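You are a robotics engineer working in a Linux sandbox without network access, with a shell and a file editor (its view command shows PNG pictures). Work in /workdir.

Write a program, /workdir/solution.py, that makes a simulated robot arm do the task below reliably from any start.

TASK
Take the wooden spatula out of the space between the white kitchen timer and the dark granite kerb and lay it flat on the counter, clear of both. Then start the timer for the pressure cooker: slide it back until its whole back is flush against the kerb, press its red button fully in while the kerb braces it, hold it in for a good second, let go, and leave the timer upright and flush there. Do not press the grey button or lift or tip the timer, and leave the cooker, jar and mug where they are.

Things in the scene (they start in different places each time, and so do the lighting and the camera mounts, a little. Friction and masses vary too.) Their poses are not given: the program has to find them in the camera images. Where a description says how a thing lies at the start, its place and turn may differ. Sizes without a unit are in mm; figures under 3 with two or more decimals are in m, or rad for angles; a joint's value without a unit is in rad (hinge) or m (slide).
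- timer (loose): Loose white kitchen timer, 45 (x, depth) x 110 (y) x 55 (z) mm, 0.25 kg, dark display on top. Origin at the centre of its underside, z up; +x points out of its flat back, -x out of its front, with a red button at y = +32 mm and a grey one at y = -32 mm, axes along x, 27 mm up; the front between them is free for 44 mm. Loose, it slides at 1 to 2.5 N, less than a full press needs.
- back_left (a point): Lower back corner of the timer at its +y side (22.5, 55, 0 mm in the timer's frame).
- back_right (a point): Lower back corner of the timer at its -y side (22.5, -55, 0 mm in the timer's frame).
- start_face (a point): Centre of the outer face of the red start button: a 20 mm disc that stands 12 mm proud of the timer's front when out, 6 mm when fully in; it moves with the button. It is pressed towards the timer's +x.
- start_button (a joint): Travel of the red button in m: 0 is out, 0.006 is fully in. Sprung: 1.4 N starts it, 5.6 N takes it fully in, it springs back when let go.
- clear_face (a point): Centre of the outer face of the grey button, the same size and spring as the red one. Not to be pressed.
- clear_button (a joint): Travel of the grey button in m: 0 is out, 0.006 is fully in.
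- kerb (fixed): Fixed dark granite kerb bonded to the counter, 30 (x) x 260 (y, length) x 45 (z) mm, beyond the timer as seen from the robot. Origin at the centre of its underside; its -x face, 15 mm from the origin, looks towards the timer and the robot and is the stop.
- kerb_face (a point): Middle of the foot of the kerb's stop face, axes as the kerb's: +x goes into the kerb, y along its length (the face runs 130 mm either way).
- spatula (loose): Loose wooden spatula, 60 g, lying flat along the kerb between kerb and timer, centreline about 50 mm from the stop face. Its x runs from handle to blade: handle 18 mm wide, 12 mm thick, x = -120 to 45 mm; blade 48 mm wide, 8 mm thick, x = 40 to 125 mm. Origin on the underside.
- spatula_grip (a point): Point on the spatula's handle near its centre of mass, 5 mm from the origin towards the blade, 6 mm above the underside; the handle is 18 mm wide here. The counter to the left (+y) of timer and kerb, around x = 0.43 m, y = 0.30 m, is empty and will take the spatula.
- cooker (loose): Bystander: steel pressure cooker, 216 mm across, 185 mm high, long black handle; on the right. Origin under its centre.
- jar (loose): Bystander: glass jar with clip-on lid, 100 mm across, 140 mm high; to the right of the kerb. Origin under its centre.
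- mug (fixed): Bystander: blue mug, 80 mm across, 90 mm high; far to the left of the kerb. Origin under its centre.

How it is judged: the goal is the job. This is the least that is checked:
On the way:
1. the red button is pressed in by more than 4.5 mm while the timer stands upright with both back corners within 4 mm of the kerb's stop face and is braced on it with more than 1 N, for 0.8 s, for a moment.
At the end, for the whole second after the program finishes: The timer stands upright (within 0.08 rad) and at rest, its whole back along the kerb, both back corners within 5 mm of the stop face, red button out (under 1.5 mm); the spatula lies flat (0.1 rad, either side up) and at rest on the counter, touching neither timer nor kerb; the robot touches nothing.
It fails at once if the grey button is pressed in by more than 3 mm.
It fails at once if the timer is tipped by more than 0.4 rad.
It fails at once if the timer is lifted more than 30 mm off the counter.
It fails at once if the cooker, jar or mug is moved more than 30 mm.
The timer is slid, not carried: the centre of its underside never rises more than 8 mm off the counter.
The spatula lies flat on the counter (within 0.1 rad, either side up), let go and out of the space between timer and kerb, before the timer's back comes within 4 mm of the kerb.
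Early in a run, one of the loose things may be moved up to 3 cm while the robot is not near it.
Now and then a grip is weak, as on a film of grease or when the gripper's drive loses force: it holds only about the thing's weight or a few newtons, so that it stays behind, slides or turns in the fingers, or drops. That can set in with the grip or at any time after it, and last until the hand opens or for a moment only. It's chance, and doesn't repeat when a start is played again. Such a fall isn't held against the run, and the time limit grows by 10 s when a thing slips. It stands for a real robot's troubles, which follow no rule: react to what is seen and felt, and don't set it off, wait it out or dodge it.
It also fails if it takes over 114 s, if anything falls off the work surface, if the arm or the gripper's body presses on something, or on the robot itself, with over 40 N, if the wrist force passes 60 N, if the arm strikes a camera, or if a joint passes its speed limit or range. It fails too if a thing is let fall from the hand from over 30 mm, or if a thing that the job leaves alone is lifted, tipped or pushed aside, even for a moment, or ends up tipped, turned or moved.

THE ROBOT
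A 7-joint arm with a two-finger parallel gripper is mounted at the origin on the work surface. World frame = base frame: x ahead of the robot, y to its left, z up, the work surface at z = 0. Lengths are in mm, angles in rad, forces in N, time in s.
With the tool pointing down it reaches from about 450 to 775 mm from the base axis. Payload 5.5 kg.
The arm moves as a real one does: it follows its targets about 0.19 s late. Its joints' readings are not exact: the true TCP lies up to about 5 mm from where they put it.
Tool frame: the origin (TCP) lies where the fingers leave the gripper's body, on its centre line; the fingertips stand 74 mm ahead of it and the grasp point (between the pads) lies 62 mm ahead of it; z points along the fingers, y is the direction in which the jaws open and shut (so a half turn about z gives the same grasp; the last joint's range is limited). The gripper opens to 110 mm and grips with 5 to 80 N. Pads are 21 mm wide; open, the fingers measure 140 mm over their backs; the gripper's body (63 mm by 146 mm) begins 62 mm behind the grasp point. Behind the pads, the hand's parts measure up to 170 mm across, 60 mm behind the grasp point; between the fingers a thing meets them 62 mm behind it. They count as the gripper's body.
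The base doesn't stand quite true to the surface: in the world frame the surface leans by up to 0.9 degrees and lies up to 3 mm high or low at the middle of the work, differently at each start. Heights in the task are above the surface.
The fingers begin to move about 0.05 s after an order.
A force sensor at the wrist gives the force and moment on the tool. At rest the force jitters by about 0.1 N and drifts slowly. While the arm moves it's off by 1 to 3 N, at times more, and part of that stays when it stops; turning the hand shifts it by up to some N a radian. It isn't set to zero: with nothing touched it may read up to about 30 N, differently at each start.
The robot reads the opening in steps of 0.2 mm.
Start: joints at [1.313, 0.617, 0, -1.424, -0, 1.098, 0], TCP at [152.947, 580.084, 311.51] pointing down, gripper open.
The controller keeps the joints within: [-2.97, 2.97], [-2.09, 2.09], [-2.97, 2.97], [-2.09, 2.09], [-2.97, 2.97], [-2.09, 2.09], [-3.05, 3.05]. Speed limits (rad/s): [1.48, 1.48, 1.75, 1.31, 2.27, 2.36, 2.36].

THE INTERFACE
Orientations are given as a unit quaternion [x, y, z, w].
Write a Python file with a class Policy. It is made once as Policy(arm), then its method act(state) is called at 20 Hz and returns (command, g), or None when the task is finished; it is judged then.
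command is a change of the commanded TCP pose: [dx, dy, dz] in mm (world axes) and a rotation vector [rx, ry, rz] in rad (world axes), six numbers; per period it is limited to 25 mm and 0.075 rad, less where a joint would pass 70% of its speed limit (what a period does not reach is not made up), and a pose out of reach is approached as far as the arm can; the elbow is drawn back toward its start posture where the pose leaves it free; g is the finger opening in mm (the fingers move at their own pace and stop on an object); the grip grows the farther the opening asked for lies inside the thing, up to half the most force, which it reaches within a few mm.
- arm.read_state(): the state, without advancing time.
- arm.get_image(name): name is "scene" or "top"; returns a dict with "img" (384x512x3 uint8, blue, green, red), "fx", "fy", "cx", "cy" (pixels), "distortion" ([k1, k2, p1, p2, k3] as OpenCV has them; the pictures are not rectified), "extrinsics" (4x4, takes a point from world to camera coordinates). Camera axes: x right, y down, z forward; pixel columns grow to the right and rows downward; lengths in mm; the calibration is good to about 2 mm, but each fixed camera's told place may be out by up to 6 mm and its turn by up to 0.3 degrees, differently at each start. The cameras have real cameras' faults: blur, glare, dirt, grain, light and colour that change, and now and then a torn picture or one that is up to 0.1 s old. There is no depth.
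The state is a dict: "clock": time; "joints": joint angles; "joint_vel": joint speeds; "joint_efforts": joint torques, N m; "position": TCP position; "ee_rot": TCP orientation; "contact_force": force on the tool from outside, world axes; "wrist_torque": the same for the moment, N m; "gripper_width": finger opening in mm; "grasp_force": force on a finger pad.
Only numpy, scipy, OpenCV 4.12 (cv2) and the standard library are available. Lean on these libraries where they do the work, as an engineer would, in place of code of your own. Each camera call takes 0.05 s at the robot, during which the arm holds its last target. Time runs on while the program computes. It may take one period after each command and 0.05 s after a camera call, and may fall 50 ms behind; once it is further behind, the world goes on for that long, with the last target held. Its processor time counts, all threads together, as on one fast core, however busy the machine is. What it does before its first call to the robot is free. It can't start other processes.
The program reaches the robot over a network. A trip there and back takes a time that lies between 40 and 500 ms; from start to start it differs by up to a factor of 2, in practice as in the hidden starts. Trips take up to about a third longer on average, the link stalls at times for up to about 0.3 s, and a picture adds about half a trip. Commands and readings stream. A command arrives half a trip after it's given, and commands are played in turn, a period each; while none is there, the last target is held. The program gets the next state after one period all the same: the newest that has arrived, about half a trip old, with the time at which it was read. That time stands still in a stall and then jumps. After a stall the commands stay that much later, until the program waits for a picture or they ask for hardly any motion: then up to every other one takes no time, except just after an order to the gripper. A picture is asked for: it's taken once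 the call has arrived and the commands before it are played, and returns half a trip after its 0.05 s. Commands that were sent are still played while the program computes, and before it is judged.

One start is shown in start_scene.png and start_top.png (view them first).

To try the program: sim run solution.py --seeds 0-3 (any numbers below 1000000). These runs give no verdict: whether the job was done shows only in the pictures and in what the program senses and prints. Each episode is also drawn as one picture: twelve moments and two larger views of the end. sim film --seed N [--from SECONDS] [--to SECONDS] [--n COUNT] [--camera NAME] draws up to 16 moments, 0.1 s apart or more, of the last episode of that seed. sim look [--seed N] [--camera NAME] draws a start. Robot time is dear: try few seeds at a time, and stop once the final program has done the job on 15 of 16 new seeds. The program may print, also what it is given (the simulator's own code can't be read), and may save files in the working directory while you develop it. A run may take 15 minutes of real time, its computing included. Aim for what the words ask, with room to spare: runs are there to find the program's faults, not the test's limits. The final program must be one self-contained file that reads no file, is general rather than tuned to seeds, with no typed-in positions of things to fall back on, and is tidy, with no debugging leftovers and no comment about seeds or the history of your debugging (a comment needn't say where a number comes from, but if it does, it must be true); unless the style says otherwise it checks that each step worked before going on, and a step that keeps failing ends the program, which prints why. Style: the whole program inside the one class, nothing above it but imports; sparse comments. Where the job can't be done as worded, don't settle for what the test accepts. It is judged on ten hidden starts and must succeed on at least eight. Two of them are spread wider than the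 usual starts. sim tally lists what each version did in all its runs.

View /workdir/start_scene.png

View /workdir/start_top.png

```bash
cd /workdir; ls -la; sim --help; sim run --help; sim look --help; sim film --help; nproc; python3 -V
```

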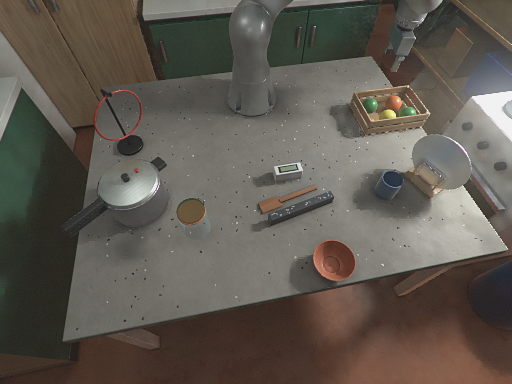

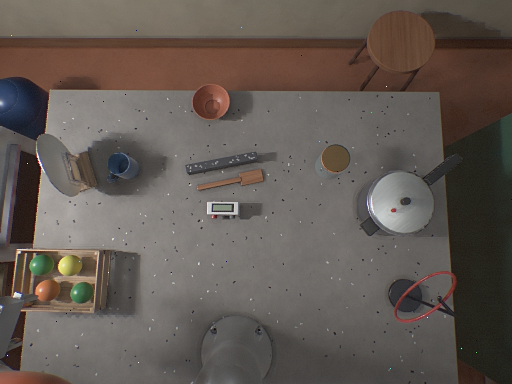

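```text
total 544
drwxr-xr-x  3 agent agent   4096 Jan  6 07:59 .
drwxr-xr-x 23 root  root    4096 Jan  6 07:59 ..
drwxr-xr-x  2 agent agent   4096 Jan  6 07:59 pics
-rw-r--r--  1 agent agent 286564 Jan  1  1970 start_scene.png
-rw-r--r--  1 agent agent 257496 Jan  1  1970 start_top.png
usage: sim [-h] {run,look,film,tally} ...

positional arguments:
  {run,look,film,tally}

options:
  -h, --help            show this help message and exit
usage: sim run [-h] [--seeds SEEDS] [--film] program

positional arguments:
  program

options:
  -h, --help     show this help message and exit
  --seeds SEEDS
  --film
usage: sim look [-h] [--seed SEED] [--camera CAMERA]

options:
  -h, --help       show this help message and exit
  --seed SEED
  --camera CAMERA
usage: sim film [-h] [--seed SEED] [--from START] [--to STOP] [--n N]
                [--camera CAMERA]

options:
  -h, --help       show this help message and exit
  --seed SEED
  --from START
  --to STOP
  --n N
  --camera CAMERA
4
Python 3.13.15
```

```bash
cd /workdir; for s in 0 1 2; do sim look --seed $s; done; ls -la pics; sim tally
```

```text
picture: /workdir/pics/look_1.png
picture: /workdir/pics/look_2.png
picture: /workdir/pics/look_3.png
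total 992
drwxr-xr-x 2 agent agent   4096 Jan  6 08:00 .
drwxr-xr-x 3 agent agent   4096 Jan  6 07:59 ..
-rw-r--r-- 1 agent agent 428862 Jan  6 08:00 look_1.png
-rw-r--r-- 1 agent agent 285329 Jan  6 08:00 look_2.png
-rw-r--r-- 1 agent agent 288037 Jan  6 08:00 look_3.png
no runs yet
```

View /workdir/pics/look_1.png

View /workdir/pics/look_2.png

View /workdir/pics/look_3.png

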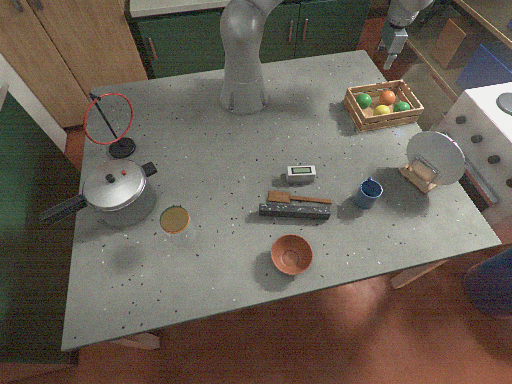

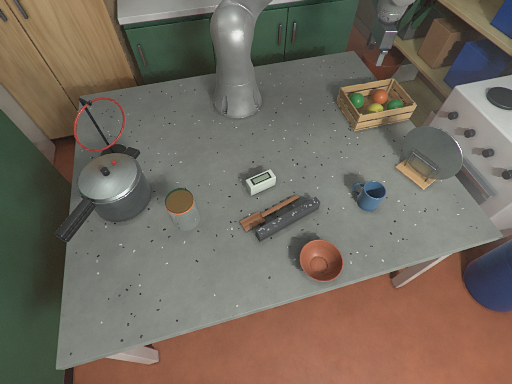

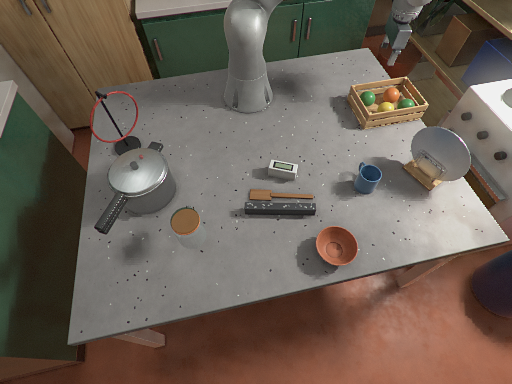

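```bash
cd /workdir; mkdir -p data; cat > cap.py <<'E'
import numpy as np, pickle, time, os
class Policy:
    def __init__(s, arm):
        s.arm=arm
    def act(s, st):
        fr=[]
        for i in range(3):
            for n in ('top','scene'):
                fr.append((n,s.arm.get_image(n),s.arm.read_state()['clock']))
        k=len(os.listdir('/workdir/data'))
        pickle.dump((fr,st),open('/workdir/data/cap_%d.pkl'%time.time_ns(),'wb'))
        print([f[2] for f in fr]); 
        print(st)
        for n,f,_ in fr[:2]: print({k:v for k,v in f.items() if k!='img'})
        return None
E
time sim run cap.py --seeds 0-1; ls data pics
```

```text
seed 0: ran (3.38 s)
  peaks (forces smoothed over 0.04 s; joint_speed as a share of its limit): {'wrist_N': 0.03, 'joint_speed': 0.0}
  printed:
    [0.2583, 0.6083, 0.95, 1.2917, 1.6417, 1.975]
    {'clock': 0.0, 'joints': array([ 1.31299775e+00,  6.17298840e-01,  4.32529712e-06, -1.42439875e+00,
           -1.25791606e-07,  1.09829556e+00,  4.45464352e-06]), 'joint_vel': array([-0.00232441, -0.00101375, -0.00164993, -0.00016686,  0.00105043,
            0.00346091,  0.00029611]), 'joint_efforts': array([-1.66453611e-01, -6.04843273e+01, -5.42320468e-01,  2.45070150e+01,
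           -6.55117259e-01,  5.31588733e-02,  7.67675941e-03]), 'position': array([152.94629652, 580.08524573, 311.51129519]), 'ee_rot': array([-6.10346697e-01,  7.92133997e-01,  4.89078788e-04,  6.32782333e-04]), 'contact_force': array([  3.68533854,   6.99692946, -11.71435187]), 'wrist_torque': array([ 0.29558927, -0.02964056,  0.07222038]), 'grasp_force': 0.0, 'gripper_width': 110.446}
    {'fx': 330.01599999999996, 'fy': 330.01599999999996, 'cx': 255.5, 'cy': 191.5, 'distortion': array([-0.,  0.,  0.,  0.,  0.]), 'extrinsics': array([[-7.33105260e-03, -9.99952698e-01, -6.39196734e-03,
            -6.99672321e+01],
           [-9.91603862e-01,  8.09482462e-03, -1.29059114e-01,
             5.49630850e+02],
           [ 1.29104751e-01,  5.39216035e-03, -9.91616301e-01,
             1.12242305e+03],
           [ 0.00000000e+00,  0.00000000e+00,  0.00000000e+00,
             1.00000000e+00]])}
    {'fx': 293.384, 'fy': 293.432, 'cx': 256.524, 'cy': 185.292, 'distortion': array([-3.283e-02,  3.659e-02, -2.300e-04,  3.000e-05, -1.260e-02]), 'extrinsics': array([[ 2.25477800e-01,  9.74168733e-01,  1.24515879e-02,
            -6.37890694e+01],
           [ 8.20757020e-01, -1.83052722e-01, -5.41155814e-01,
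            -4.22887052e+02],
           [-5.24897777e-01,  1.32238351e-01, -8.40830151e-01,
             1.45152444e+03],
           [ 0.00000000e+00,  0.00000000e+00,  0.00000000e+00,
             1.00000000e+00]])}
seed 1: ran (2.88 s)
  peaks (forces smoothed over 0.04 s; joint_speed as a share of its limit): {'wrist_N': 0.04, 'joint_speed': 0.0}
  printed:
    [0.1917, 0.4667, 0.725, 0.9833, 1.2417, 1.5167]
    {'clock': 0.0, 'joints': array([ 1.31300053e+00,  6.17301469e-01,  6.01006887e-07, -1.42440147e+00,
            7.73034687e-07,  1.09830282e+00, -1.07320984e-06]), 'joint_vel': array([-0.00215222, -0.00012186,  0.00256279,  0.00178823,  0.0009653 ,
            0.00231375,  0.0008661 ]), 'joint_efforts': array([-7.38149560e-01, -6.00690040e+01, -8.10423554e-01,  2.47048760e+01,
           -6.80692318e-01,  1.65466979e-02,  7.52833471e-03]), 'position': array([152.94568949, 580.08259751, 311.50874292]), 'ee_rot': array([-6.10348629e-01,  7.92132515e-01,  4.84688686e-04,  6.28198560e-04]), 'contact_force': array([ 1.01811855, -6.73190149, -3.02236404]), 'wrist_torque': array([ 0.01502038, -0.04426904,  0.07669855]), 'grasp_force': 0.0, 'gripper_width': 110.446}
    {'fx': 330.01599999999996, 'fy': 330.01599999999996, 'cx': 255.5, 'cy': 191.5, 'distortion': array([-0.,  0.,  0.,  0.,  0.]), 'extrinsics': array([[-2.00432965e-02, -9.99796174e-01, -2.42414783e-03,
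            -4.81406446e+01],
           [-9.91819713e-01,  2.01889910e-02, -1.26039920e-01,
             5.46385969e+02],
           [ 1.26063171e-01, -1.21937880e-04, -9.92022208e-01,
             1.14406925e+03],
           [ 0.00000000e+00,  0.00000000e+00,  0.00000000e+00,
             1.00000000e+00]])}
    {'fx': 293.384, 'fy': 293.432, 'cx': 256.524, 'cy': 185.292, 'distortion': array([-3.283e-02,  3.659e-02, -2.300e-04,  3.000e-05, -1.260e-02]), 'extrinsics': array([[ 2.69332675e-01,  9.63043954e-01,  2.50045918e-03,
            -9.73330218e+01],
           [ 7.93282494e-01, -2.20382166e-01, -5.67569014e-01,
            -4.14343218e+02],
           [-5.46042851e-01,  1.54848451e-01, -8.23322028e-01,
             1.43354608e+03],
           [ 0.00000000e+00,  0.00000000e+00,  0.00000000e+00,
             1.00000000e+00]])}
2 run
data:
cap_1799222420029913778.pkl
cap_1799222420276259104.pkl

pics:
look_1.png
look_2.png
look_3.png

real	0m3.001s
user	0m0.024s
sys	0m0.004s
```

```bash
cd /workdir; sed -i '/print/d' cap.py; sim run cap.py --seeds 2-19 | grep ran; i=0; for f in $(ls data/cap_*); do mv $f data/s$i.pkl; i=$((i+1)); done
cat > crops.py <<'E'
import pickle,cv2,numpy as np,sys
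def proj(f,P):
    E=f['extrinsics'];K=np.array([[f['fx'],0,f['cx']],[0,f['fy'],f['cy']],[0,0,1]])
    return cv2.projectPoints(np.array(P,float).reshape(-1,3),cv2.Rodrigues(E[:3,:3])[0],E[:3,3],K,f['distortion'])[0].reshape(-1,2)
for name,idx in(('top',0),('scene',1)):
    T=[]
    for s in range(20):
        fr,st=pickle.load(open(f'data/s{s}.pkl','rb'))
        f=fr[idx][1]; u,v=proj(f,[560,30,0])[0].astype(int)
        T.append(cv2.resize(f['img'][v-55:v+55,u-70:u+70],None,fx=3,fy=3,interpolation=cv2.INTER_CUBIC))
    cv2.imwrite(f'pics/c_{name}.png',np.vstack([np.hstack(T[i:i+4]) for i in range(0,20,4)]))
E
python3 crops.py
```

View /workdir/pics/c_top.png

View /workdir/pics/c_scene.png

```text
seed 2: ran (3.0 s)
seed 3: ran (3.6 s)
seed 4: ran (3.02 s)
seed 5: ran (3.48 s)
seed 6: ran (3.94 s)
seed 7: ran (2.93 s)
seed 8: ran (2.85 s)
seed 9: ran (3.58 s)
seed 10: ran (2.88 s)
seed 11: ran (3.83 s)
seed 12: ran (2.78 s)
seed 13: ran (3.12 s)
seed 14: ran (3.44 s)
seed 15: ran (2.96 s)
seed 16: ran (2.83 s)
seed 17: ran (2.78 s)
seed 18: ran (3.08 s)
seed 19: ran (3.74 s)
```

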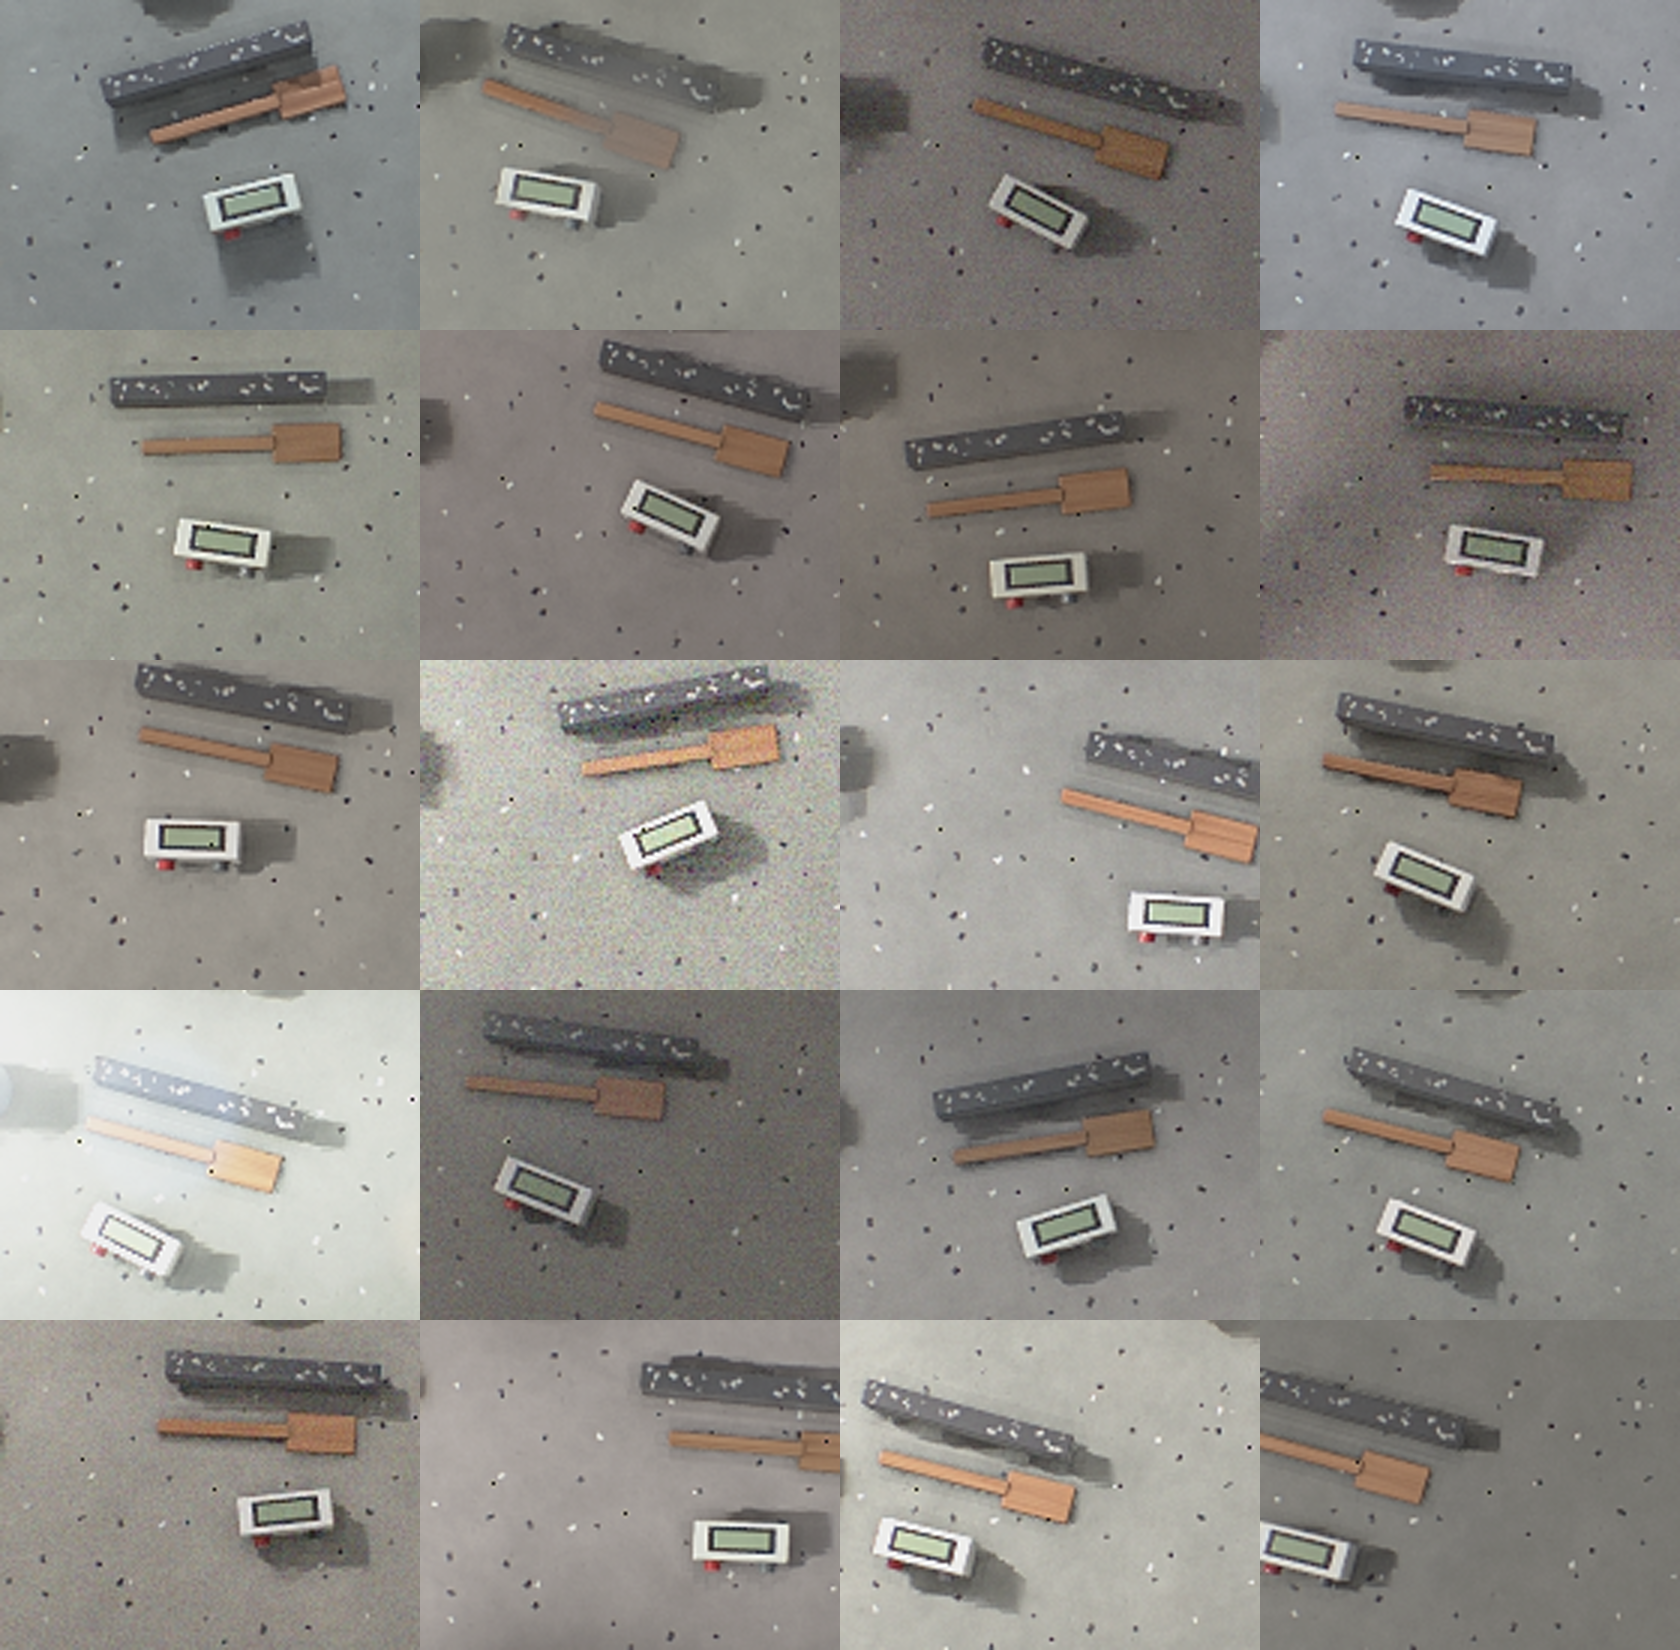

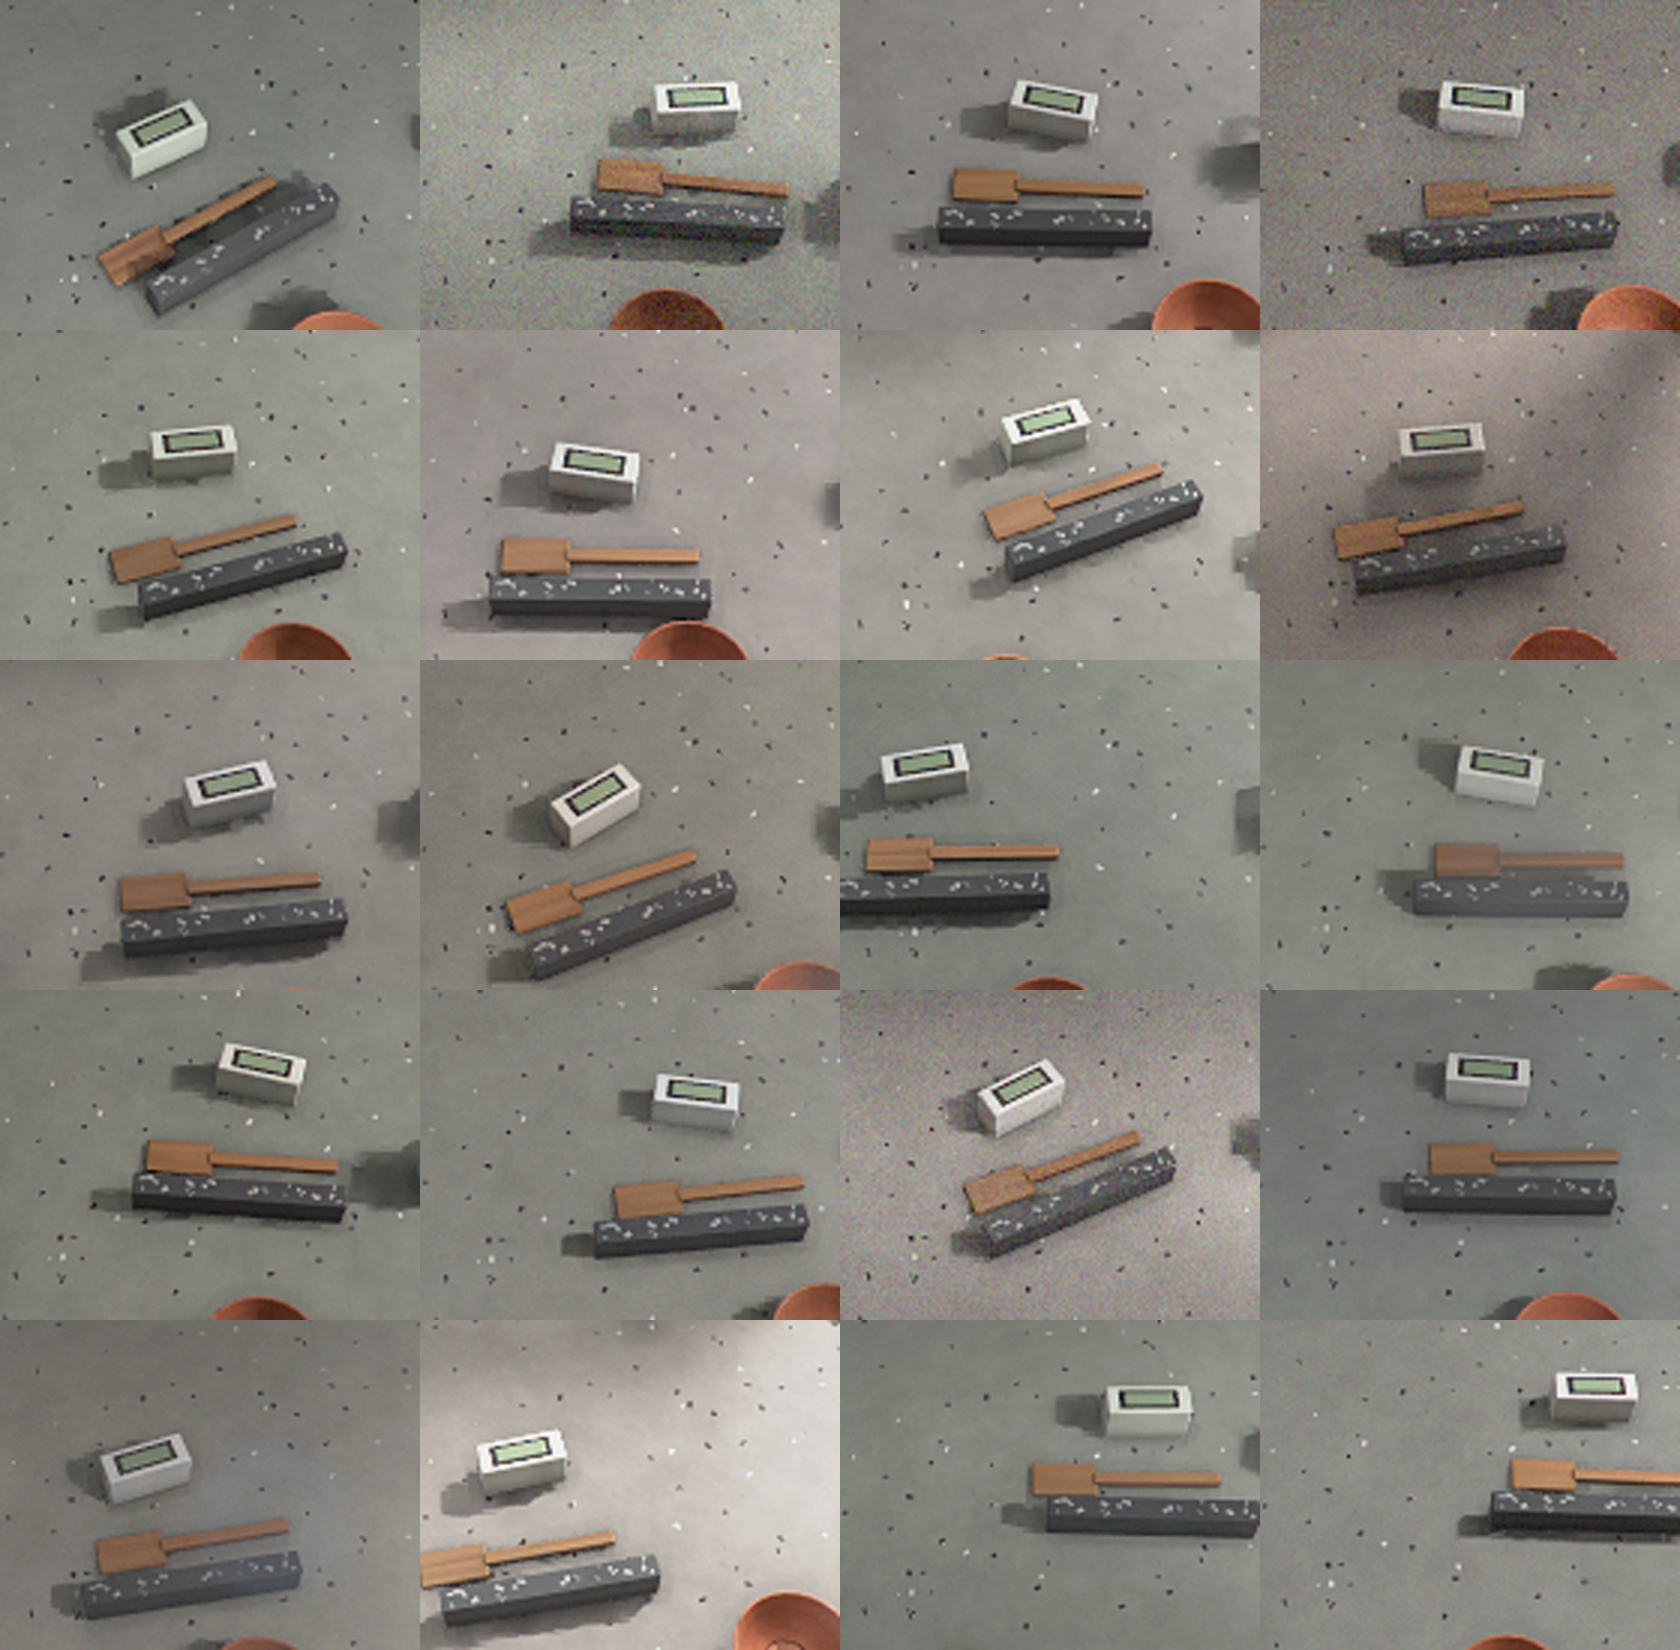

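```bash
cd /workdir; cat > rect.py <<'E'
import pickle,cv2,numpy as np
from crops import proj
X,Y=np.mgrid[900:150:-3,700:-500:-3]
T=[];acc=[]
for s in range(20):
    fr,st=pickle.load(open(f'data/s{s}.pkl','rb'));f=fr[0][1]
    uv=proj(f,np.c_[X.ravel(),Y.ravel(),0*X.ravel()+20]).astype('f4').reshape(*X.shape,2)
    im=cv2.remap(f['img'],uv,None,cv2.INTER_LINEAR)
    cv2.circle(im,((700-300)//3,(900-430)//3),3,(0,255,255),-1)
    cv2.circle(im,(700//3,900//3),415//3,(0,255,255),1)
    T.append(im)
cv2.imwrite('pics/r.png',np.vstack([np.hstack(T[i:i+4]) for i in range(0,20,4)]))
E
python3 rect.py
cat > probe.py <<'E'
import numpy as np, pickle
from scipy.spatial.transform import Rotation as R
class Policy:
    def __init__(s, arm): s.arm=arm; s.g=110; s.gen=None; s.log=[]
    def act(s, st):
        s.st=st
        if s.gen is None: s.p=st['position'].copy(); s.r=R.from_quat(st['ee_rot']); s.gen=s.run()
        c=next(s.gen,None)
        s.log.append((st,s.p.copy(),s.g))
        if c is None: pickle.dump((s.log,s.ims),open('/workdir/data/probe.pkl','wb')); return None
        return c,s.g
    def mv(s,p,yaw,T):
        r=R.from_euler('z',yaw)*R.from_quat([0,1,0,0]); n=int(T*20)
        dp=np.array(p)-s.p; dr=(r*s.r.inv()).as_rotvec()
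        u=np.diff((1-np.cos(np.linspace(0,np.pi,n+1)))/2)
        for k in u: s.p=s.p+dp*k; yield np.r_[dp*k,dr*k]
        s.r=r
        for i in range(16): yield np.zeros(6)
        print(s.st['clock'],s.st['position']-s.p,(R.from_quat(s.st['ee_rot'])*r.inv()).as_rotvec(),s.st['joints'].round(2),s.st['contact_force'])
    def run(s):
        s.ims=[]
        s.g=0
        yield from s.mv([450,280,300],0,2.5)
        yield from s.mv([450,280,110],0,1.5)
        s.ims.append((s.st,s.arm.get_image('scene'),s.arm.get_image('top')))
        yield from s.mv([450,280,110],1.57,2)
        s.ims.append((s.st,s.arm.get_image('scene'),s.arm.get_image('top')))
        yield from s.mv([450,280,92],1.57,1)
        f0=s.st['contact_force']
        for i in range(200):
            if s.st['contact_force'][2]-f0[2]>10: break
            s.p[2]-=.15; yield np.array([0,0,-.15,0,0,0])
        for i in range(20): yield np.zeros(6)
        yield from s.mv([450,280,130],1.57,1)
        s.g=45
        yield from s.mv([450,280,150],0,2)
        yield from s.mv([570,30,170],0,2)
        s.ims.append((s.st,s.arm.get_image('scene'),s.arm.get_image('top')))
E
sim run probe.py --seeds 4
```

View /workdir/pics/r.png

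```text
seed 4: stopped at 16.75 s: the force at the wrist passed 60 N (16.75 s)
  peaks (forces smoothed over 0.04 s; joint_speed as a share of its limit): {'wrist_N': 60.12, 'joint_speed': 0.41}
  printed:
    3.225 [-0.00541112  0.00387182 -0.004266  ] [-3.06147041e-06  1.17117217e-05  1.84016942e-05] [ 0.72  0.5  -0.22 -1.67  0.12  0.99  0.46] [-8.09743907  0.59767976 -2.32235123]
    5.525 [-0.00414018 -0.00712865  0.06499191] [-2.20931949e-05  2.43694319e-05 -3.24200894e-06] [ 0.61  0.81 -0.07 -1.73  0.1   0.6   0.48] [-7.97356246  0.44759395 -2.23610818]
    9.0667 [-0.00654731 -0.00493888 -0.00785625] [-1.96132063e-05  2.88265822e-05 -6.17537504e-05] [ 0.4   0.82  0.21 -1.73 -0.26  0.62 -0.81] [-7.88720257 -1.04857529 -2.46099959]
    11.425 [ 0.00113714 -0.00381906 -0.00051366] [-2.06980327e-06  5.18816213e-06 -1.56887830e-05] [ 0.48  0.85  0.11 -1.73 -0.15  0.57 -0.9 ] [-8.05965308 -0.62587274 -2.22105678]
seed 4 drawn, picture: /workdir/pics/film_21_4.png
1 run
```

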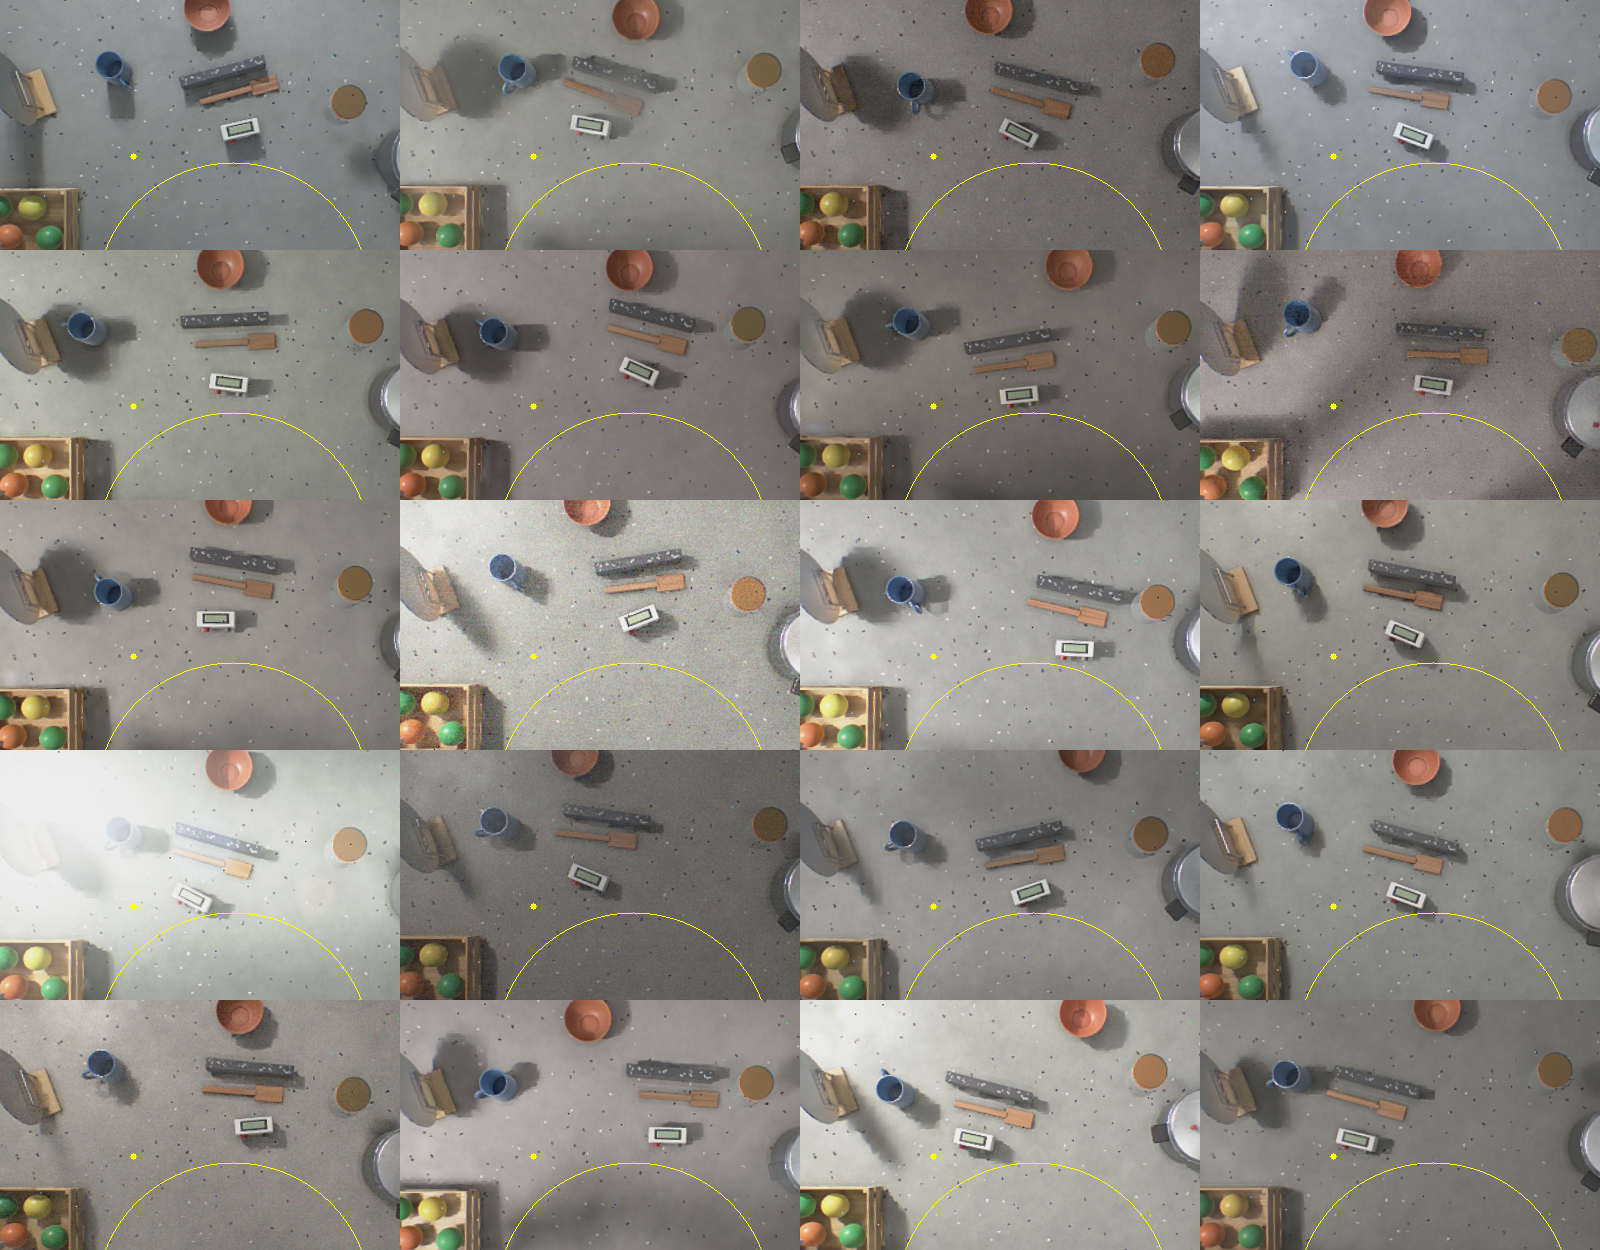

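View /workdir/pics/film_21_4.png

```bash
cd /workdir; python3 - <<'E'
s=open('probe.py').read()
s=s.replace("yield from s.mv([450,280,92],1.57,1)","yield from s.mv([450,280,80],1.57,1)")
s=s.replace("if s.st['contact_force'][2]-f0[2]>10: break\n            s.p[2]-=.15; yield np.array([0,0,-.15,0,0,0])","if s.st['contact_force'][2]-f0[2]>4: break\n            s.p[2]-=.04; yield np.array([0,0,-.04,0,0,0])")
s=s.replace("        for i in range(20): yield np.zeros(6)\n","        for i in range(20): yield np.zeros(6)\n        pickle.dump((s.log,s.ims),open('/workdir/data/probe.pkl','wb'))\n")
open('probe.py','w').write(s)
E
sim run probe.py --seeds 4
python3 - <<'E'
import pickle,numpy as np
np.set_printoptions(precision=2,suppress=True,linewidth=200)
L,I=pickle.load(open('/workdir/data/probe.pkl','rb'))
f0=L[0][0]['contact_force']
for i,(st,p,g) in enumerate(L):
    if (p[2]<80 and (abs(st['contact_force'][2]-f0[2])>1.5 or i%10==0)) or i%12==0: print(i,round(st['clock'],2),p,st['position'],st['contact_force']-f0,st['gripper_width'],st['grasp_force'])
E
```

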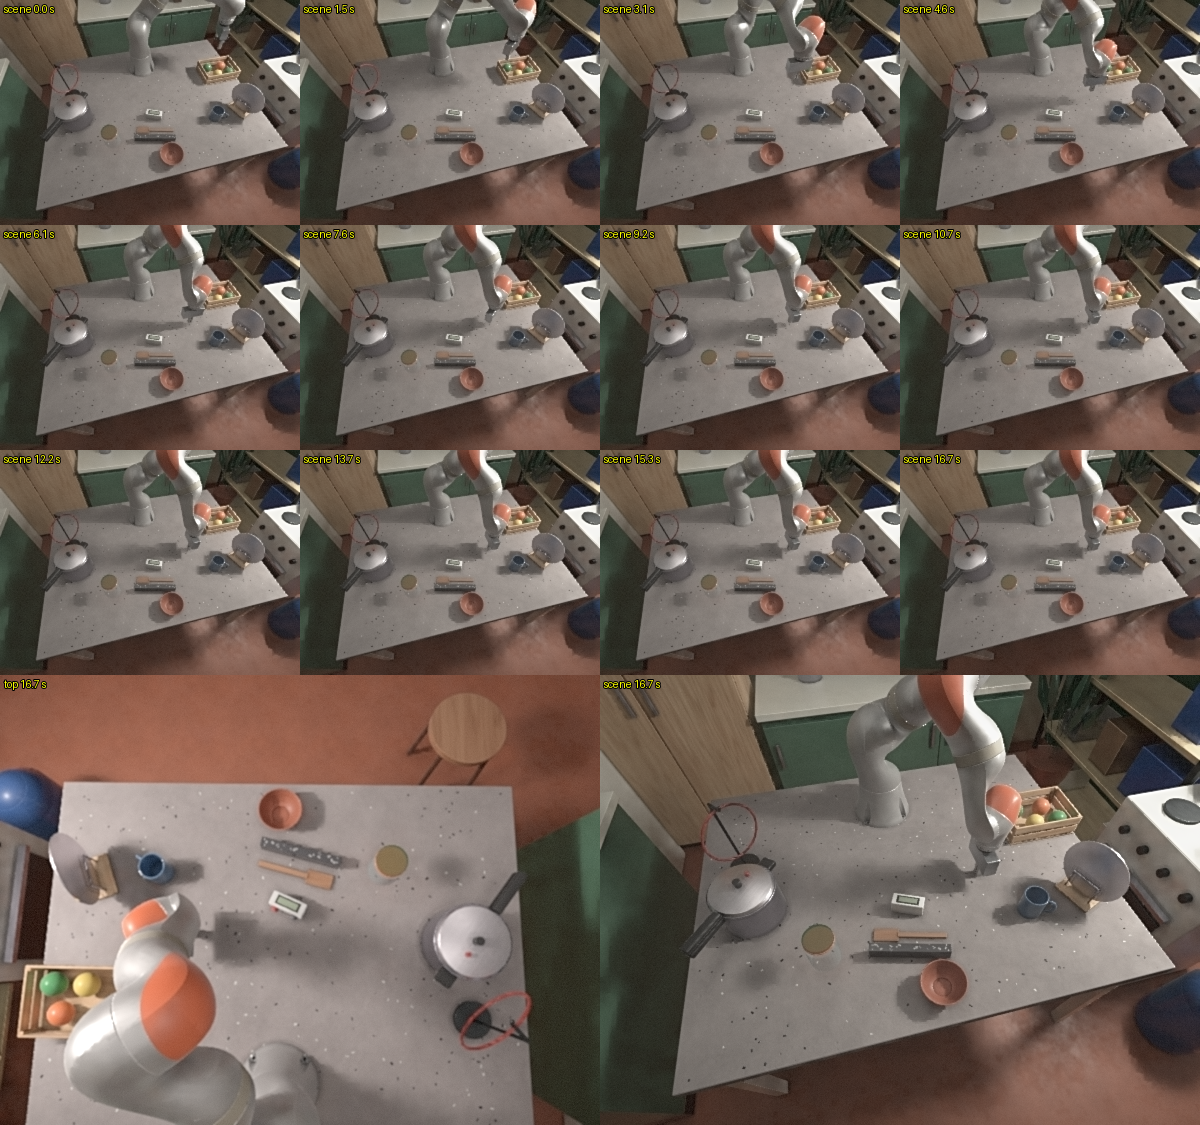

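```text
seed 4: ran (23.98 s)
  peaks (forces smoothed over 0.04 s; joint_speed as a share of its limit): {'wrist_N': 15.85, 'joint_speed': 0.43}
  printed:
    3.225 [-0.00541112  0.00387182 -0.004266  ] [-3.06147041e-06  1.17117217e-05  1.84016942e-05] [ 0.72  0.5  -0.22 -1.67  0.12  0.99  0.46] [-8.09743907  0.59767976 -2.32235123]
    5.525 [-0.00414018 -0.00712865  0.06499191] [-2.20931949e-05  2.43694319e-05 -3.24200894e-06] [ 0.61  0.81 -0.07 -1.73  0.1   0.6   0.48] [-7.97356246  0.44759395 -2.23610818]
    9.0667 [-0.00654731 -0.00493888 -0.00785625] [-1.96132063e-05  2.88265822e-05 -6.17537504e-05] [ 0.4   0.82  0.21 -1.73 -0.26  0.62 -0.81] [-7.88720257 -1.04857529 -2.46099959]
    11.425 [ 0.00118541 -0.00370914  0.00138344] [-1.83204418e-06  5.49142334e-06 -1.62382058e-05] [ 0.48  0.87  0.1  -1.72 -0.15  0.55 -0.9 ] [-8.03110269 -0.61840521 -2.24333671]
    16.4333 [ 0.00197032 -0.0026422  -0.00659913] [-1.08644696e-06 -5.57330361e-06 -3.60470464e-07] [ 0.54  0.77  0.02 -1.74 -0.03  0.64 -0.99] [-8.1758565  -0.86099772 -2.62845215]
    19.2333 [-0.00527962 -0.00666316 -0.01162684] [-2.63558511e-05  3.48626396e-05  5.62756187e-05] [ 0.73  0.75 -0.23 -1.74  0.25  0.69  0.36] [-8.15623903  0.54213037 -2.46785684]
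    22.0167 [-0.00453494  0.0078211  -0.00300449] [-1.50418898e-06  2.25787172e-06 -1.14467259e-05] [ 0.11  0.76 -0.09 -1.6   0.09  0.78 -0.01] [-8.00144304  0.86519288 -2.14917857]
seed 4 drawn, picture: /workdir/pics/film_22_4.png
1 run
0 0.0 [153.24 579.79 311.5 ] [152.95 580.08 311.51] [0. 0. 0.] 110.446 0.0
12 0.53 [199.8  532.75 309.69] [161.84 571.12 311.15] [-0.07  0.72 -0.19] 1.288 0.0
24 1.12 [301.47 430.04 305.76] [231.65 501.31 308.49] [ 0.29  1.11 -0.08] 0.48300000000000004 0.0
36 1.73 [403.15 327.33 301.82] [339.44 392.72 304.29] [ 0.46 -0.17 -0.57] 0.48300000000000004 0.0
48 2.33 [449.71 280.3  300.01] [426.43 304.21 300.92] [0.15 0.95 0.32] 0.48300000000000004 0.0
60 2.92 [450. 280. 300.] [449.84 280.16 300.  ] [0.29 1.5  0.32] 0.48300000000000004 0.0
72 3.52 [450.  280.  275.6] [450.01 280.   299.79] [0.19 1.26 0.54] 0.48300000000000004 0.0
84 3.97 [450.   280.   166.36] [450.2  280.13 267.53] [0.11 0.6  0.35] 0.48300000000000004 0.0
96 4.72 [450. 280. 110.] [450.26 280.15 160.27] [ 0.76  1.01 -0.42] 0.48300000000000004 0.0
108 5.33 [450. 280. 110.] [449.98 279.98 110.59] [0.31 1.16 0.06] 0.48300000000000004 0.0
120 6.66 [450. 280. 110.] [450.   280.01 110.  ] [0.2  0.96 0.33] 0.48300000000000004 0.0
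132 7.26 [450. 280. 110.] [449.93 279.96 109.92] [0.04 1.06 0.29] 0.48300000000000004 0.0
144 7.87 [450. 280. 110.] [449.93 279.96 109.91] [0.89 0.61 0.63] 0.48300000000000004 0.0
156 8.47 [450. 280. 110.] [449.97 280.05 109.99] [-0.12  0.48  0.14] 0.48300000000000004 0.0
168 9.07 [450.   280.   109.82] [449.99 280.   109.99] [ 0.43 -0.31  0.03] 0.48300000000000004 0.0
180 10.23 [450.   280.    88.19] [450.03 280.02 104.86] [0.41 0.5  0.33] 0.48300000000000004 0.0
192 10.82 [450. 280.  80.] [449.97 280.    82.34] [ 0.3  -0.21 -0.38] 0.48300000000000004 0.0
204 11.43 [450.   280.    79.96] [450. 280.  80.] [0.29 0.12 0.25] 0.48300000000000004 0.0
210 11.73 [450.   280.    79.72] [450.   280.    79.99] [0.36 0.18 0.25] 0.48300000000000004 0.0
216 12.03 [450.   280.    79.48] [450.   280.    79.79] [0.42 0.05 0.16] 0.48300000000000004 0.0
220 12.23 [450.   280.    79.32] [450.   280.    79.63] [0.37 0.24 0.16] 0.48300000000000004 0.0
228 12.63 [450. 280.  79.] [450.   280.    79.32] [0.44 0.21 0.24] 0.48300000000000004 0.0
230 12.72 [450.   280.    78.92] [450.   280.    79.24] [0.42 0.29 0.28] 0.48300000000000004 0.0
240 13.22 [450.   280.    78.52] [450.   280.    78.84] [0.36 0.14 0.14] 0.48300000000000004 0.0
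247 13.58 [450.   280.    78.24] [450.   280.    78.57] [0.   0.05 2.78] 0.48300000000000004 1.2218706495541252
248 13.63 [450.   280.    78.24] [450.01 280.    78.56] [-0.34 -0.32  4.46] 0.48300000000000004 2.0569970788859493
249 13.68 [450.   280.    78.24] [450.01 280.    78.55] [-0.74 -0.47  6.16] 0.48300000000000004 2.922634148718828
250 13.73 [450.   280.    78.24] [450.02 280.01  78.54] [-1.1  -0.82  7.88] 0.48300000000000004 3.8052585571864483
251 13.78 [450.   280.    78.24] [450.02 280.01  78.53] [-1.46 -1.03  9.72] 0.48300000000000004 4.701176478512252
252 13.83 [450.   280.    78.24] [450.02 280.01  78.52] [-1.86 -1.27 11.55] 0.48300000000000004 5.605173355590978
253 13.88 [450.   280.    78.24] [450.02 280.01  78.52] [-2.12 -1.56 12.88] 0.48300000000000004 6.291811077401235
254 13.93 [450.   280.    78.24] [450.03 280.01  78.51] [-2.45 -1.63 14.17] 0.48300000000000004 6.893911831002697
255 13.98 [450.   280.    78.24] [450.03 280.02  78.51] [-2.62 -1.85 14.78] 0.48300000000000004 7.184804092130435
256 14.03 [450.   280.    78.24] [450.03 280.02  78.51] [-2.69 -1.92 15.1 ] 0.48300000000000004 7.358511169522899
257 14.08 [450.   280.    78.24] [450.03 280.02  78.51] [-2.65 -1.92 15.28] 0.48300000000000004 7.460903156757013
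258 14.12 [450.   280.    78.24] [450.03 280.02  78.51] [-2.85 -1.92 15.37] 0.48300000000000004 7.516885586774151
259 14.18 [450.   280.    78.24] [450.04 280.02  78.51] [-2.83 -1.93 15.48] 0.48300000000000004 7.56324126879008
260 14.22 [450.   280.    78.24] [450.03 280.02  78.51] [-2.65 -1.96 15.47] 0.48300000000000004 7.587975964684119
261 14.28 [450.   280.    78.24] [450.04 280.02  78.51] [-2.69 -1.99 15.58] 0.48300000000000004 7.599628846592168
262 14.33 [450.   280.    78.24] [450.04 280.02  78.51] [-2.72 -1.96 15.4 ] 0.48300000000000004 7.613118851268155
263 14.38 [450.   280.    78.24] [450.04 280.02  78.51] [-2.74 -1.88 15.56] 0.48300000000000004 7.62039004025155
264 14.43 [450.   280.    78.24] [450.04 280.02  78.51] [-2.73 -1.9  15.59] 0.48300000000000004 7.623844472191195
265 14.48 [450.   280.    78.24] [450.04 280.02  78.51] [-2.64 -1.9  15.53] 0.48300000000000004 7.634874130335447
266 14.53 [450.   280.    78.24] [450.04 280.02  78.51] [-2.65 -1.91 15.76] 0.48300000000000004 7.634772368232916
267 14.57 [450.   280.    78.24] [450.04 280.02  78.51] [-2.69 -1.91 15.53] 0.48300000000000004 7.63790788260394
268 14.63 [450.   280.    78.56] [450.04 280.02  78.51] [-2.68 -1.88 15.7 ] 0.48300000000000004 7.64222571683149
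269 14.68 [450.   280.    79.51] [450.04 280.02  78.51] [-2.62 -1.85 15.6 ] 0.48300000000000004 7.651442238761774
276 15.03 [450.   280.   100.07] [449.98 279.98  79.47] [ 0.42  0.1  -0.35] 0.48300000000000004 0.0
288 15.63 [450. 280. 130.] [450.07 280.03 115.73] [ 0.21 -0.29  0.49] 0.48300000000000004 0.0
300 16.23 [450. 280. 130.] [450.01 280.   129.94] [ 0.01 -0.07 -0.1 ] 0.48300000000000004 0.0
312 16.82 [450.  280.  132.4] [450.   279.99 130.1 ] [ 0.02 -0.08  0.02] 41.216 0.0
324 17.43 [450.   280.   140.78] [449.96 279.94 134.83] [ 0.01 -0.02 -0.19] 45.080000000000005 0.0
336 18.03 [450.   280.   148.53] [449.96 279.94 143.77] [0.04 0.41 0.61] 45.080000000000005 0.0
348 18.63 [450. 280. 150.] [450.01 279.99 149.6 ] [0.07 1.36 0.16] 45.080000000000005 0.0
360 19.23 [450.18 279.61 150.03] [449.99 279.99 149.99] [0.16 1.28 0.02] 45.080000000000005 0.0
372 19.83 [478.65 220.31 154.78] [455.45 268.73 150.89] [-0.26  1.81  0.33] 45.080000000000005 0.0
384 20.43 [532.96 107.16 163.83] [496.97 183.16 157.76] [ 0.51  1.31 -0.29] 45.080000000000005 0.0
396 21.03 [568.34  33.45 169.72] [549.07  74.43 166.45] [-0.42  0.93  0.31] 45.080000000000005 0.0
408 21.62 [570.  30. 170.] [569.67  30.68 169.94] [0.28 1.2  0.26] 45.080000000000005 0.0
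```

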